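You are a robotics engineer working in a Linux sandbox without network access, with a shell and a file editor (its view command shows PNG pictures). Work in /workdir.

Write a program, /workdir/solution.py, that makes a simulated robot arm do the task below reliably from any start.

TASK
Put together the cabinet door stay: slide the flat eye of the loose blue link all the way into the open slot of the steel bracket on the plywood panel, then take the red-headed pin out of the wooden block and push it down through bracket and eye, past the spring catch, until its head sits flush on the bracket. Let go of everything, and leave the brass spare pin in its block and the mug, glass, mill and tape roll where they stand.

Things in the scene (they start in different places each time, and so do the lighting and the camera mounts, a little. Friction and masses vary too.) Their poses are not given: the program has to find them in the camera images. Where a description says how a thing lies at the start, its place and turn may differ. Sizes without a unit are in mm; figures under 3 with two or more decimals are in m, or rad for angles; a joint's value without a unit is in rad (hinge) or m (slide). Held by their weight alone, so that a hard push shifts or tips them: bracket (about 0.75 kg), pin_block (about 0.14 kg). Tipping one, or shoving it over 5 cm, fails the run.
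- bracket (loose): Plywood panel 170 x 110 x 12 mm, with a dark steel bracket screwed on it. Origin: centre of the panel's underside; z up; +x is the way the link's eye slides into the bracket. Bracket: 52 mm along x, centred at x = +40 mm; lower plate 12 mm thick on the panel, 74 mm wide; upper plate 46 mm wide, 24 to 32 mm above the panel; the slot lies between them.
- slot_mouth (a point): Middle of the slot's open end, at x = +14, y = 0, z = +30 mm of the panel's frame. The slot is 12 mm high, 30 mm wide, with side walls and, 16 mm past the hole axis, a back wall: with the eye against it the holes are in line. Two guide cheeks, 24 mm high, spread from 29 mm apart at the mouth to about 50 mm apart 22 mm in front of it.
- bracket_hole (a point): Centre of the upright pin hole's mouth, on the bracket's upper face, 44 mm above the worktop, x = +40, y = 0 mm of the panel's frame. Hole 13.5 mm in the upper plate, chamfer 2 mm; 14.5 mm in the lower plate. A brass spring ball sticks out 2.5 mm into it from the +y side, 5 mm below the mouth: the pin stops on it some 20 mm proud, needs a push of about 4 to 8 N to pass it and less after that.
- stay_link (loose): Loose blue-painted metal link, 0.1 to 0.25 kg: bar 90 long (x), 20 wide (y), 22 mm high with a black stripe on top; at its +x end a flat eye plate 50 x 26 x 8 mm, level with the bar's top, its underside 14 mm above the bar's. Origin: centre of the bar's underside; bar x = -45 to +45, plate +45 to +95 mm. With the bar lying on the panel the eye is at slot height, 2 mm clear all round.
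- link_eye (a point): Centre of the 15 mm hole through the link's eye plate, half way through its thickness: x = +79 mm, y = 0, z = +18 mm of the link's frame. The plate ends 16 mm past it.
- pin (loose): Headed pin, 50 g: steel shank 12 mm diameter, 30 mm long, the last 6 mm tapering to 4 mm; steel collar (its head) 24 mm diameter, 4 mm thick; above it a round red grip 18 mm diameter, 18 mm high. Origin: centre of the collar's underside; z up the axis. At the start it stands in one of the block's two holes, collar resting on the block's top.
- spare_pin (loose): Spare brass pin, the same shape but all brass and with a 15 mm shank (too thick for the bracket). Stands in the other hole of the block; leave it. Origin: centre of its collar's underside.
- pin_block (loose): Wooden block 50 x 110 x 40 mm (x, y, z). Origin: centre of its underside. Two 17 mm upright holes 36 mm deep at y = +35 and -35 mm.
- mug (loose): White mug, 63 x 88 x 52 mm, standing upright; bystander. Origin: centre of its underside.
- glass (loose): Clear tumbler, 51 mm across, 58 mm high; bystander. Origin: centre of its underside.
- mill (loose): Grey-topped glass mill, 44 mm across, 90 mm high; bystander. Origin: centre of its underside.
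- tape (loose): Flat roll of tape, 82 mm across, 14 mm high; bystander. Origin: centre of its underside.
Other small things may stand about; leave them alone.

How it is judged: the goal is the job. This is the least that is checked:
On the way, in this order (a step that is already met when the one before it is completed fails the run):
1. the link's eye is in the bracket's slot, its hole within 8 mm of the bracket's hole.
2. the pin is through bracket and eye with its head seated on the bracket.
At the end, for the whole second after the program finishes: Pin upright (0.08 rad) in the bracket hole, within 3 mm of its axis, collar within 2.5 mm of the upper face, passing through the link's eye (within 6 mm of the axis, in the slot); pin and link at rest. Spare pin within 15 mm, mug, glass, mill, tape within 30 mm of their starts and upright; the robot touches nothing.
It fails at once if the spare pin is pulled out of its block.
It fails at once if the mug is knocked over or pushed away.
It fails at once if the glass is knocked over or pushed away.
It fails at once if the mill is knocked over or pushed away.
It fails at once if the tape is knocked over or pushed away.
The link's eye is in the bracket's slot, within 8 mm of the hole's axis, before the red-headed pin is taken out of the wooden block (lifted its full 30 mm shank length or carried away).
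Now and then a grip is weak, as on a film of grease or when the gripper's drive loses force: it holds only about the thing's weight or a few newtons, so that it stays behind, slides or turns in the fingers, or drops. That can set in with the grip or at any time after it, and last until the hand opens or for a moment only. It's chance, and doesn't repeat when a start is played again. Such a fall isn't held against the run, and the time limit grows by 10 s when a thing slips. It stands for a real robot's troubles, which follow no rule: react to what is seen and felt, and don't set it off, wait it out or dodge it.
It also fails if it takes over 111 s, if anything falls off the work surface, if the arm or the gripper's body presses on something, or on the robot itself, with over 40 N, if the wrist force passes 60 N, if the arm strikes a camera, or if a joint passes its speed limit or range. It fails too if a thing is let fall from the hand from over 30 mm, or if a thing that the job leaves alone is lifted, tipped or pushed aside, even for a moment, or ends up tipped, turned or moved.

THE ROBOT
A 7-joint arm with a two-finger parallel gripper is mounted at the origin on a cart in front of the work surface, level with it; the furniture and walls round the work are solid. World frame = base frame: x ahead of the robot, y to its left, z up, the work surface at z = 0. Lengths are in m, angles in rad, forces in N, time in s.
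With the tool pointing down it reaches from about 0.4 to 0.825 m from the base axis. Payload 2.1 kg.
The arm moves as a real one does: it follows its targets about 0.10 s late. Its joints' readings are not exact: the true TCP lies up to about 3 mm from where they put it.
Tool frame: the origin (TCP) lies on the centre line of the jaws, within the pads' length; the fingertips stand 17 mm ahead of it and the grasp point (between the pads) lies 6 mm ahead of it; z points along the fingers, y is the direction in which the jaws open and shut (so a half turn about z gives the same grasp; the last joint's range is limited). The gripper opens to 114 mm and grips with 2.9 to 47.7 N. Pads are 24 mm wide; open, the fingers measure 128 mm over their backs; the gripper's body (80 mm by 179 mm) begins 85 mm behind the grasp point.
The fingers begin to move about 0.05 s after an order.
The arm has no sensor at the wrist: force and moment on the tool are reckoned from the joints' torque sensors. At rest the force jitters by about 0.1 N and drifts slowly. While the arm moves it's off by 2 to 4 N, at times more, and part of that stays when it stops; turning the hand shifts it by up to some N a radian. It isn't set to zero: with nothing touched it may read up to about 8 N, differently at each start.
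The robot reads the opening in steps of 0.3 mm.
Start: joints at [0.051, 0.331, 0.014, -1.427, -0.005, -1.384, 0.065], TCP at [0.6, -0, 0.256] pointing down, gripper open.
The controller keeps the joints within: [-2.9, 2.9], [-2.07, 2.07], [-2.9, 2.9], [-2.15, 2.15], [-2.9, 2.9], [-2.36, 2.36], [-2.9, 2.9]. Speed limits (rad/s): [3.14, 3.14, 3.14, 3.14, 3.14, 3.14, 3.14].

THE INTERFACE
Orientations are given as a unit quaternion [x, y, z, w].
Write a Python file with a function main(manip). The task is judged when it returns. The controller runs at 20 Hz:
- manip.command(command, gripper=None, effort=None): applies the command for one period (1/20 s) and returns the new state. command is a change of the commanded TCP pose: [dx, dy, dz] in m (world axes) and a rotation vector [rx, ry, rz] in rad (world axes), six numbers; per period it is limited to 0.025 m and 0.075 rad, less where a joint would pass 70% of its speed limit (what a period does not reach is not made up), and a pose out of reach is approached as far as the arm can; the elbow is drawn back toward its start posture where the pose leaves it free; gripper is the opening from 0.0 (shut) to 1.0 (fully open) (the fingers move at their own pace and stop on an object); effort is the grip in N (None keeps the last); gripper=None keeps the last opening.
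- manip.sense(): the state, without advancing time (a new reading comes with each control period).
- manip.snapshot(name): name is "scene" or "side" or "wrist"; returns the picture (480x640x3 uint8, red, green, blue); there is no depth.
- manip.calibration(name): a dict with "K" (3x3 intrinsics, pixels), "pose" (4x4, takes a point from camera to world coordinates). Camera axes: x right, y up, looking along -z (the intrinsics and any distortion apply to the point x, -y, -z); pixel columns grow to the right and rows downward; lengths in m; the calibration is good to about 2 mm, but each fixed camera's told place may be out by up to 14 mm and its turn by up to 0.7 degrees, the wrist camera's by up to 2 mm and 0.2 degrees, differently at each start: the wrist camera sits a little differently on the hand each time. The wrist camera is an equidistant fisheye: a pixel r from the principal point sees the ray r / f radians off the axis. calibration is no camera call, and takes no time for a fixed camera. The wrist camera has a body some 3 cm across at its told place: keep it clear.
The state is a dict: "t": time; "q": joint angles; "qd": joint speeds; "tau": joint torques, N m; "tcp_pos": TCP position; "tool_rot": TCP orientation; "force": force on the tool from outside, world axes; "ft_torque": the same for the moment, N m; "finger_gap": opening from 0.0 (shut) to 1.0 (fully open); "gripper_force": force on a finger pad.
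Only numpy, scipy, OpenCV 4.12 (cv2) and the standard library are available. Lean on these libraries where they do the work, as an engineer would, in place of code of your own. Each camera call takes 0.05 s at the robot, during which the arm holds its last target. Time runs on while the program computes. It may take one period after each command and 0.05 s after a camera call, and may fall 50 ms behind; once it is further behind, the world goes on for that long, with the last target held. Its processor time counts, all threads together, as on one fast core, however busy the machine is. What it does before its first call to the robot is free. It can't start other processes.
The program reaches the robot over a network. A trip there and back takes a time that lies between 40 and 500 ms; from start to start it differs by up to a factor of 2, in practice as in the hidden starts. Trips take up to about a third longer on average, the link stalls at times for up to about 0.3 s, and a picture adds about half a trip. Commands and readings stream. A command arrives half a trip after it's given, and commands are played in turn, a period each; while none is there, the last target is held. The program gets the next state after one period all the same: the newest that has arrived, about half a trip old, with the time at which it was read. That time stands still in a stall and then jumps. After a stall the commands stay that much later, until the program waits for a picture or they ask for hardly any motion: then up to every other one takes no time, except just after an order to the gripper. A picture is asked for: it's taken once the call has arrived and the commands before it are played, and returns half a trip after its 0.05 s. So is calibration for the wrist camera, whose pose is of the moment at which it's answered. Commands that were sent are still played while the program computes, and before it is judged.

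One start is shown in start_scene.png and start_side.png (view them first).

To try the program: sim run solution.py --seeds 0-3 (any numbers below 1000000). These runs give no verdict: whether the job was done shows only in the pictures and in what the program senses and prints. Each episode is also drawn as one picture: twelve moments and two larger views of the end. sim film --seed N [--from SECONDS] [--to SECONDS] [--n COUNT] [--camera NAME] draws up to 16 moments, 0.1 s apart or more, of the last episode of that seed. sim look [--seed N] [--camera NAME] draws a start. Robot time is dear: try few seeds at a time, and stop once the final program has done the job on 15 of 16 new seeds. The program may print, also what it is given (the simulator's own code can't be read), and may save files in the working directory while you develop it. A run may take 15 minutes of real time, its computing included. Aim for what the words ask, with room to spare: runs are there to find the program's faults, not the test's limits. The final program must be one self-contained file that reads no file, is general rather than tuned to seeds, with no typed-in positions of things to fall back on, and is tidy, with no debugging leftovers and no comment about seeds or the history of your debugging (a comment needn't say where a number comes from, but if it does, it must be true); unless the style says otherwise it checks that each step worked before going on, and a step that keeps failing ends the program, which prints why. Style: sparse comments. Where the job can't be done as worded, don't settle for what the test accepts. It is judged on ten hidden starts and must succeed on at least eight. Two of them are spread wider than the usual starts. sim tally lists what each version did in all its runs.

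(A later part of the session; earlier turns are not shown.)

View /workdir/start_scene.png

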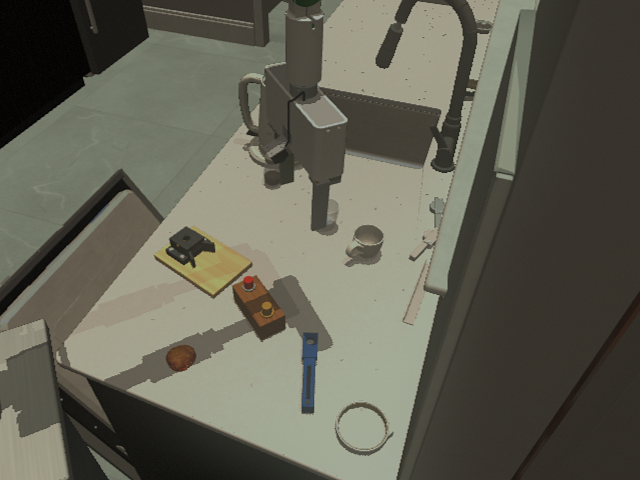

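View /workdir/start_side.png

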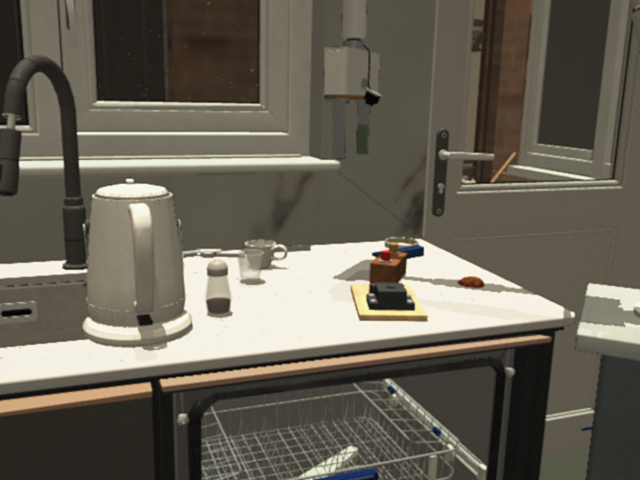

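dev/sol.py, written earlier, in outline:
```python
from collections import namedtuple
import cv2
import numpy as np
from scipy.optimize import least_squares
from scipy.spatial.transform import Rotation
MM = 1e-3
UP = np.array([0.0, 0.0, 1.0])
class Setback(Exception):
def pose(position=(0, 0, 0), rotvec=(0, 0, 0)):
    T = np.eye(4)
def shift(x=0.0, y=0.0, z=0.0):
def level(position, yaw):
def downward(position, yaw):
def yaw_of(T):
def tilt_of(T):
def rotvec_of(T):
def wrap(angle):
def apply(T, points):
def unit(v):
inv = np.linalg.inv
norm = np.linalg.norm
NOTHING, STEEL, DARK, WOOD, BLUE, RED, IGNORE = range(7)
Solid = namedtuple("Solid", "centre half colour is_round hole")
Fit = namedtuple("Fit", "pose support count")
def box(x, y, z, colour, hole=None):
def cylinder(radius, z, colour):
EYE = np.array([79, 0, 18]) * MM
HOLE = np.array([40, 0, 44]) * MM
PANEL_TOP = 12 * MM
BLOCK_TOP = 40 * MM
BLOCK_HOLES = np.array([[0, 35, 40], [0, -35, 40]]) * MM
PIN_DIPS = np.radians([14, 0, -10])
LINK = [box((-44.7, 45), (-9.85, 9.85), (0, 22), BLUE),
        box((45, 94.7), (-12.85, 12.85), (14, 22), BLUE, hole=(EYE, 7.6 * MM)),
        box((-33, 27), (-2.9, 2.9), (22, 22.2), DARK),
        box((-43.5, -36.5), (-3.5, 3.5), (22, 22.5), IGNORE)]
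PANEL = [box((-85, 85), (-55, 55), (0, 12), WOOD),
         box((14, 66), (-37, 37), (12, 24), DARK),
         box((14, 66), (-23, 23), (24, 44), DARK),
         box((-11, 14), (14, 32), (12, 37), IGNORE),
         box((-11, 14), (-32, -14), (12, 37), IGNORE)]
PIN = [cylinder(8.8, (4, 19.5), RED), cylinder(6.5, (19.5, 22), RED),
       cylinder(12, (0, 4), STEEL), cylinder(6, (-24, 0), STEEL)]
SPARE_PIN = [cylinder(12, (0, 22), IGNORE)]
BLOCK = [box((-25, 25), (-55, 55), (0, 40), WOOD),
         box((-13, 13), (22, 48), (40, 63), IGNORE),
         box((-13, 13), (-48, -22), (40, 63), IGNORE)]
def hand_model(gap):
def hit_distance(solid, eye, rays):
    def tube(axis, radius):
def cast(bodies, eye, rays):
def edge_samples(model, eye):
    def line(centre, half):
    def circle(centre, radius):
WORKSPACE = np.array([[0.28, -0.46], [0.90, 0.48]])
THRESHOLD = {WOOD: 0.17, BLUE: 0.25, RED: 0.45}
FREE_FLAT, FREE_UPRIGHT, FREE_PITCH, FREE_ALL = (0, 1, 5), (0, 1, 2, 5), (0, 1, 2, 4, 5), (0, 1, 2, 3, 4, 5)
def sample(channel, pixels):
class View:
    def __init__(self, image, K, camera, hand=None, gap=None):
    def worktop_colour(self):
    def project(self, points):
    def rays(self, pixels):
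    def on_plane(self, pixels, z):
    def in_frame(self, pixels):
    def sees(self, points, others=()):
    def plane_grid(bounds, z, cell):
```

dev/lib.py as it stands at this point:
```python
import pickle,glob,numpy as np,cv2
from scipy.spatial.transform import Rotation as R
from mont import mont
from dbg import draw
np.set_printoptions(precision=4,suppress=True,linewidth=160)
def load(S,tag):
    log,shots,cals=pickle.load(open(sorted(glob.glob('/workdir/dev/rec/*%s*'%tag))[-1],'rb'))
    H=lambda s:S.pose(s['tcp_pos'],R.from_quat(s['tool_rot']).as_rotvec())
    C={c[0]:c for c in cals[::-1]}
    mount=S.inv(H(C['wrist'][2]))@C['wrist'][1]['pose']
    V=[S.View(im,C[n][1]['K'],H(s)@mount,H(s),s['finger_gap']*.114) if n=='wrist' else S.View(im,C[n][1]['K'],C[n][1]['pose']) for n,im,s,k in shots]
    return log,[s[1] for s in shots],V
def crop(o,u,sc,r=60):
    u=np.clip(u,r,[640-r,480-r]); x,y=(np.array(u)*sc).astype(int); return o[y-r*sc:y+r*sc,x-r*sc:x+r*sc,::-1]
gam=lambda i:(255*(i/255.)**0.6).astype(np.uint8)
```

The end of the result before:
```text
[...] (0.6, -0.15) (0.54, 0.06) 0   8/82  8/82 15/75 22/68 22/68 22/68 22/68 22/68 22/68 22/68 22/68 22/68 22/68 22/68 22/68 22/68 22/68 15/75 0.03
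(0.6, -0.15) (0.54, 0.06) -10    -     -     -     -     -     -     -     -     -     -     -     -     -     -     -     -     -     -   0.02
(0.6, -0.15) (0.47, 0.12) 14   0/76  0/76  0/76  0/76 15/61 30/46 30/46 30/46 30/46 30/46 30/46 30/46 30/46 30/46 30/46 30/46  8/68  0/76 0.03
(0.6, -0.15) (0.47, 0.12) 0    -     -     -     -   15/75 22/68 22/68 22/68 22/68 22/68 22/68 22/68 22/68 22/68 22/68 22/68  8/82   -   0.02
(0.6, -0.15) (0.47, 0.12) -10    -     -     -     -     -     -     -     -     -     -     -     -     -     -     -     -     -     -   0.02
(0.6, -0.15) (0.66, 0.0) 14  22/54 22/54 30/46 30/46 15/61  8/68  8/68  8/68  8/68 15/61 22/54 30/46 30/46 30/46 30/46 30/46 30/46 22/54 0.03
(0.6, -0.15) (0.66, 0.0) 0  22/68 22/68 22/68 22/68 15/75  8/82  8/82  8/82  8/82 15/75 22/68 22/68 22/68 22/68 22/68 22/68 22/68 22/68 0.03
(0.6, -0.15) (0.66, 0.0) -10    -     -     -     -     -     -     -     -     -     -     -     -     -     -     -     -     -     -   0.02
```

```bash
cd /workdir; time sim run dev/run.py --seeds 10,33,5
```

```text
seed 10: ran (47.65 s, 2.14 s of it while the program computed)
  peaks (forces smoothed over 0.04 s; joint_speed as a share of its limit): {'wrist_N': 11.56, 'joint_speed': 0.38}
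  printed:
         4.3 #2 link [ 613.1 -230.3   -3.9] [0.    0.    3.008] 0.99 368
         4.3 #2 eye miss [-339.96    8.54  -29.94]
         8.9 #3 held firm [-0.6 -1.4  0. ] [-0.    -0.     0.001] 0.94 187
        12.8 #4 held firm [-0.7 -1.2  0. ] [0.    0.    0.001] 0.94 186
        12.9 #4 panel [646.6  60.   -2.2] [0.    0.    1.229] 1.00 60
        16.1 #4 touch [ 4.    0.97 -3.03]
        22.1 #5 panel [643.3  57.6  -1.6] [0.    0.    1.229] 1.00 291
        22.1 #5 link in slot [613.7 -26.3  10.4] [0.    0.    1.229] 1.00 330
        22.1 #5 eye miss [-49.94  -0.23 -14.  ]
        25.6 #6 panel [643.2  56.6  -1.5] [0.    0.    1.229] 1.00 192
        25.6 #6 entered [-70.6   2.   12. ] [ 0.    -0.    -0.009] 1.00 216
        29.6 #7 panel [643.5  57.4  -1.5] [0.    0.    1.229] 1.00 239
        29.6 #7 link in slot [630.1  21.   10.5] [0.    0.    1.227] 1.00 234
        29.6 #7 eye miss [  0.21   0.28 -14.  ]
        31.7 #8 block [456.3 -61.   -1.9] [0.    0.    2.985] 1.00 107
        31.7 #8 pin in block [  0.2 -34.7  40. ] [-0.    -0.    -2.985] 1.00 67
        34.7 #9 pin gripped [-0.2 -1.4 24. ] [-3.142 -0.     0.   ] 1.00 31
        36.0 #10 pin slide [ 0.  -0.  -0.2] [ 0.  0. -0.] 0.97 38
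        36.0 #10 pin held [0.1 0.  0. ] [ 0.  0. -0.] 1.00 38
       FORCED DROP
    37.2 s, putting the pin in: it slipped out of the fingers
        41.0 #12 pin in block [ -59.4 -152.3   40. ] [-0.    -0.    -2.985] 0.38 64
        41.3 #12 pin lying [549.6  70.6  12.5] [-0.119 -1.742 -0.1  ] 0.83 121
        41.3 #12 dip [-10.   0.]
    41.0 s, putting the pin in: the fallen pin cannot be reached
        42.5 #13 pin in block [ -65.1 -152.3   40. ] [-0.    -0.    -2.985] 0.37 68
        42.8 #13 pin lying [549.7  70.7  12.5] [-0.11  -1.743 -0.092] 0.84 124
        42.8 #13 dip [-10.   0.]
    42.5 s, putting the pin in: the fallen pin cannot be reached
        44.0 #14 pin in block [ -60.8 -152.3   40. ] [-0.    -0.    -2.985] 0.32 66
        44.3 #14 pin lying [549.8  70.7  12.5] [-0.112 -1.743 -0.094] 0.85 124
        44.3 #14 dip [-10.   0.]
    44.0 s, putting the pin in: the fallen pin cannot be reached
        45.0 #15 pin in block [ -65.4 -152.3   40. ] [-0.    -0.    -2.985] 0.37 68
        45.4 #15 pin lying [549.8  70.8  12.5] [-0.115 -1.743 -0.096] 0.85 124
        45.4 #15 dip [-10.   0.]
    45.0 s, putting the pin in: the fallen pin cannot be reached
        45.8 #16 pin in block [ -65.3 -152.1   40. ] [-0.    -0.    -2.985] 0.38 68
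        46.1 #16 pin lying [549.7  70.6  12.5] [-0.116 -1.742 -0.097] 0.85 124
        46.1 #16 dip [-10.   0.]
    45.8 s, putting the pin in: the fallen pin cannot be reached
    Stopped: putting the pin in keeps failing: the fallen pin cannot be reached
    END t=46.2 rec 093545_1775
seed 33: ran (46.76 s, 2.02 s of it while the program computed)
  peaks (forces smoothed over 0.04 s; joint_speed as a share of its limit): {'wrist_N': 2.89, 'joint_speed': 0.38}
  printed:
         5.0 #2 link [673.7 -77.6  -1.3] [0.    0.    1.354] 1.00 346
         5.0 #2 eye miss [-243.49 -123.42  -27.25]
         9.0 #3 held firm [-0.7 -0.   0. ] [ 0.    -0.    -0.004] 1.00 258
        12.2 #4 held firm [-0.8  0.  -0. ] [ 0.     0.    -0.004] 0.98 258
        12.2 #4 panel [618.3 227.9  -0.2] [0.    0.    1.329] 1.00 234
        15.6 #4 touch [ 2.    1.31 -0.69]
        17.2 #5 panel [618.6 227.4  -0.3] [0.    0.    1.329] 1.00 202
        17.2 #5 entered [-71.4  -0.   12.6] [-0.001 -0.001  0.002] 1.00 200
        22.0 #6 panel [618.4 227.8  -0.2] [0.    0.    1.329] 1.00 239
        22.0 #6 link in slot [610.4 190.1  11.8] [0.    0.    1.333] 1.00 234
        22.0 #6 eye miss [  0.55  -1.01 -14.  ]
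        24.4 #7 block [ 521.4 -111.3   -0.6] [ 0.     0.    -0.508] 1.00 109
        24.4 #7 pin in block [  0.1 -35.9  40. ] [0.    0.    0.508] 1.00 69
        26.8 #8 pin gripped [-0.1  0.  24. ] [-3.142 -0.    -0.   ] 1.00 29
        28.3 #9 pin slide [-0.   0.  -0.2] [ 0. -0.  0.] 0.67 36
        28.3 #9 pin held [0.  0.1 0. ] [ 0. -0.  0.] 0.69 36
       FORCED DROP
    29.5 s, putting the pin in: it slipped out of the fingers
        38.5 #12 pin in block [-34.8 119.1  40. ] [0.    0.    0.508] 0.20 70
        38.8 #12 pin lying [551.7  20.1  12.5] [ 1.147 -1.45   0.963] 0.83 121
        38.8 #12 dip [-10.   0.]
    38.5 s, putting the pin in: the fallen pin cannot be reached
        40.5 #13 pin in block [-35.  121.3  40. ] [0.    0.    0.508] 0.20 74
        40.9 #13 pin lying [551.6  19.9  12.5] [ 1.147 -1.45   0.963] 0.86 117
        40.9 #13 dip [-10.   0.]
    40.5 s, putting the pin in: the fallen pin cannot be reached
        42.2 #14 pin in block [-35.1 121.1  40. ] [0.    0.    0.508] 0.22 74
        42.6 #14 pin lying [551.5  19.9  12.5] [ 1.149 -1.45   0.964] 0.85 117
        42.6 #14 dip [-10.   0.]
    42.2 s, putting the pin in: the fallen pin cannot be reached
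        43.2 #15 pin in block [-35.5 121.1  40. ] [0.    0.    0.508] 0.23 74
        43.6 #15 pin lying [551.6  20.1  12.5] [ 1.148 -1.45   0.963] 0.85 117
        43.6 #15 dip [-10.   0.]
    43.2 s, putting the pin in: the fallen pin cannot be reached
        44.9 #16 pin in block [-35.1 120.2  40. ] [0.    0.    0.508] 0.23 75
        45.2 #16 pin lying [551.6  20.   12.5] [ 1.146 -1.451  0.962] 0.85 117
        45.2 #16 dip [-10.   0.]
    44.9 s, putting the pin in: the fallen pin cannot be reached
    Stopped: putting the pin in keeps failing: the fallen pin cannot be reached
    END t=45.2 rec 093541_7207
seed 5: ran (45.13 s, 2.16 s of it while the program computed)
  peaks (forces smoothed over 0.04 s; joint_speed as a share of its limit): {'wrist_N': 9.96, 'joint_speed': 0.37}
  printed:
         5.0 #2 link [584.9 -55.6  -1.5] [0.    0.    1.236] 1.00 356
         5.0 #2 eye miss [-269.2  -100.66  -27.54]
         8.6 #3 held firm [ 0.2 -0.5  0. ] [-0.    -0.    -0.001] 1.00 259
        11.4 #4 held firm [ 0.2 -0.5  0. ] [-0.    -0.    -0.001] 0.99 259
        11.5 #4 panel [559.6 266.2  -1.1] [0.    0.    1.363] 1.00 229
        13.8 #4 touch [ 2.    0.89 -1.11]
        15.4 #5 panel [559.6 268.8  -1.2] [0.    0.    1.359] 1.00 167
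        15.4 #5 entered [-75.8  -1.   12.1] [-0.     0.001  0.001] 1.00 218
        20.2 #6 panel [559.6 266.1  -1.2] [0.    0.    1.362] 1.00 237
        20.2 #6 link in slot [550.8 228.5  10.8] [0.    0.    1.359] 1.00 234
        20.2 #6 eye miss [  0.42   0.54 -14.  ]
        23.0 #7 block [ 456.8 -137.4   -1.8] [0.    0.    2.468] 1.00 114
        23.0 #7 pin in block [-0.4 36.2 40. ] [-0.    -0.    -2.468] 1.00 66
        25.5 #8 pin gripped [-0.2  0.6 24. ] [-3.142 -0.     0.   ] 1.00 28
        27.1 #9 pin slide [ 0.  -0.  -0.1] [-0. -0.  0.] 0.72 36
        27.1 #9 pin held [-0.1 -0.   0. ] [-0. -0.  0.] 0.72 36
       FORCED DROP
    28.7 s, putting the pin in: it slipped out of the fingers
        37.2 #12 pin in block [ 109.4 -226.    40. ] [-0.    -0.    -2.468] 0.37 70
        37.5 #12 pin lying [513.  110.9  12.5] [ 1.122 -1.464  0.941] 0.90 122
        37.5 #12 dip [-10.   0.]
    37.2 s, putting the pin in: the fallen pin cannot be reached
        39.4 #13 pin in block [ 108.4 -220.8   40. ] [-0.    -0.    -2.468] 0.20 75
        39.7 #13 pin lying [512.8 110.9  12.5] [ 1.121 -1.464  0.941] 0.86 117
        39.7 #13 dip [-10.   0.]
    39.4 s, putting the pin in: the fallen pin cannot be reached
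        41.3 #14 pin in block [ 109.9 -220.6   40. ] [-0.    -0.    -2.468] 0.19 74
        41.7 #14 pin lying [512.8 110.9  12.5] [ 1.123 -1.464  0.942] 0.89 117
        41.7 #14 dip [-10.   0.]
    41.3 s, putting the pin in: the fallen pin cannot be reached
        42.3 #15 pin in block [ 111.5 -230.2   40. ] [-0.    -0.    -2.468] 0.40 67
        42.6 #15 pin lying [512.7 111.   12.5] [ 1.121 -1.464  0.941] 0.86 117
        42.6 #15 dip [-10.   0.]
    42.3 s, putting the pin in: the fallen pin cannot be reached
        43.2 #16 pin in block [ 111.4 -230.3   40. ] [-0.    -0.    -2.468] 0.40 67
        43.5 #16 pin lying [512.8 110.9  12.5] [ 1.122 -1.464  0.941] 0.89 117
        43.5 #16 dip [-10.   0.]
    43.2 s, putting the pin in: the fallen pin cannot be reached
    Stopped: putting the pin in keeps failing: the fallen pin cannot be reached
    END t=43.6 rec 093538_5766
seed 5 drawn, picture: /workdir/pics/film_10_5.png
seed 10 drawn, picture: /workdir/pics/film_10_10.png
seed 33 drawn, picture: /workdir/pics/film_10_33.png
3 run

real	1m39.449s
user	0m0.026s
sys	0m0.011s
```

```bash
cd /workdir/dev; cat > t9.py <<'E'
import sol as S
from lib import *
out=[]
for tag,p,r in (('093545',(549.7,70.7,12.5),(-0.11,-1.743,-0.092)),('093541',(551.6,20,12.5),(1.147,-1.45,.963)),('093538',(512.8,110.9,12.5),(1.121,-1.464,.941))):
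    log,I,V=load(S,tag); v=V[14]; T=S.pose(np.array(p)/1e3,r)
    out+=[crop(cv2.resize(gam(I[14]),None,fx=5,fy=5,interpolation=2),v.project(T[:3,3]),5),crop(draw(S,v,gam(I[14]),[(S.PIN,T,())],5),v.project(T[:3,3]),5)]
cv2.imwrite('a.png',mont(out[::2]+out[1::2],3))
E
python3 t9.py; cd ..; sim film --seed 33 --from 28.9 --to 30.4 --n 16 --camera side
```

View /workdir/dev/a.png

```text
picture: /workdir/pics/part_2_33.png
```

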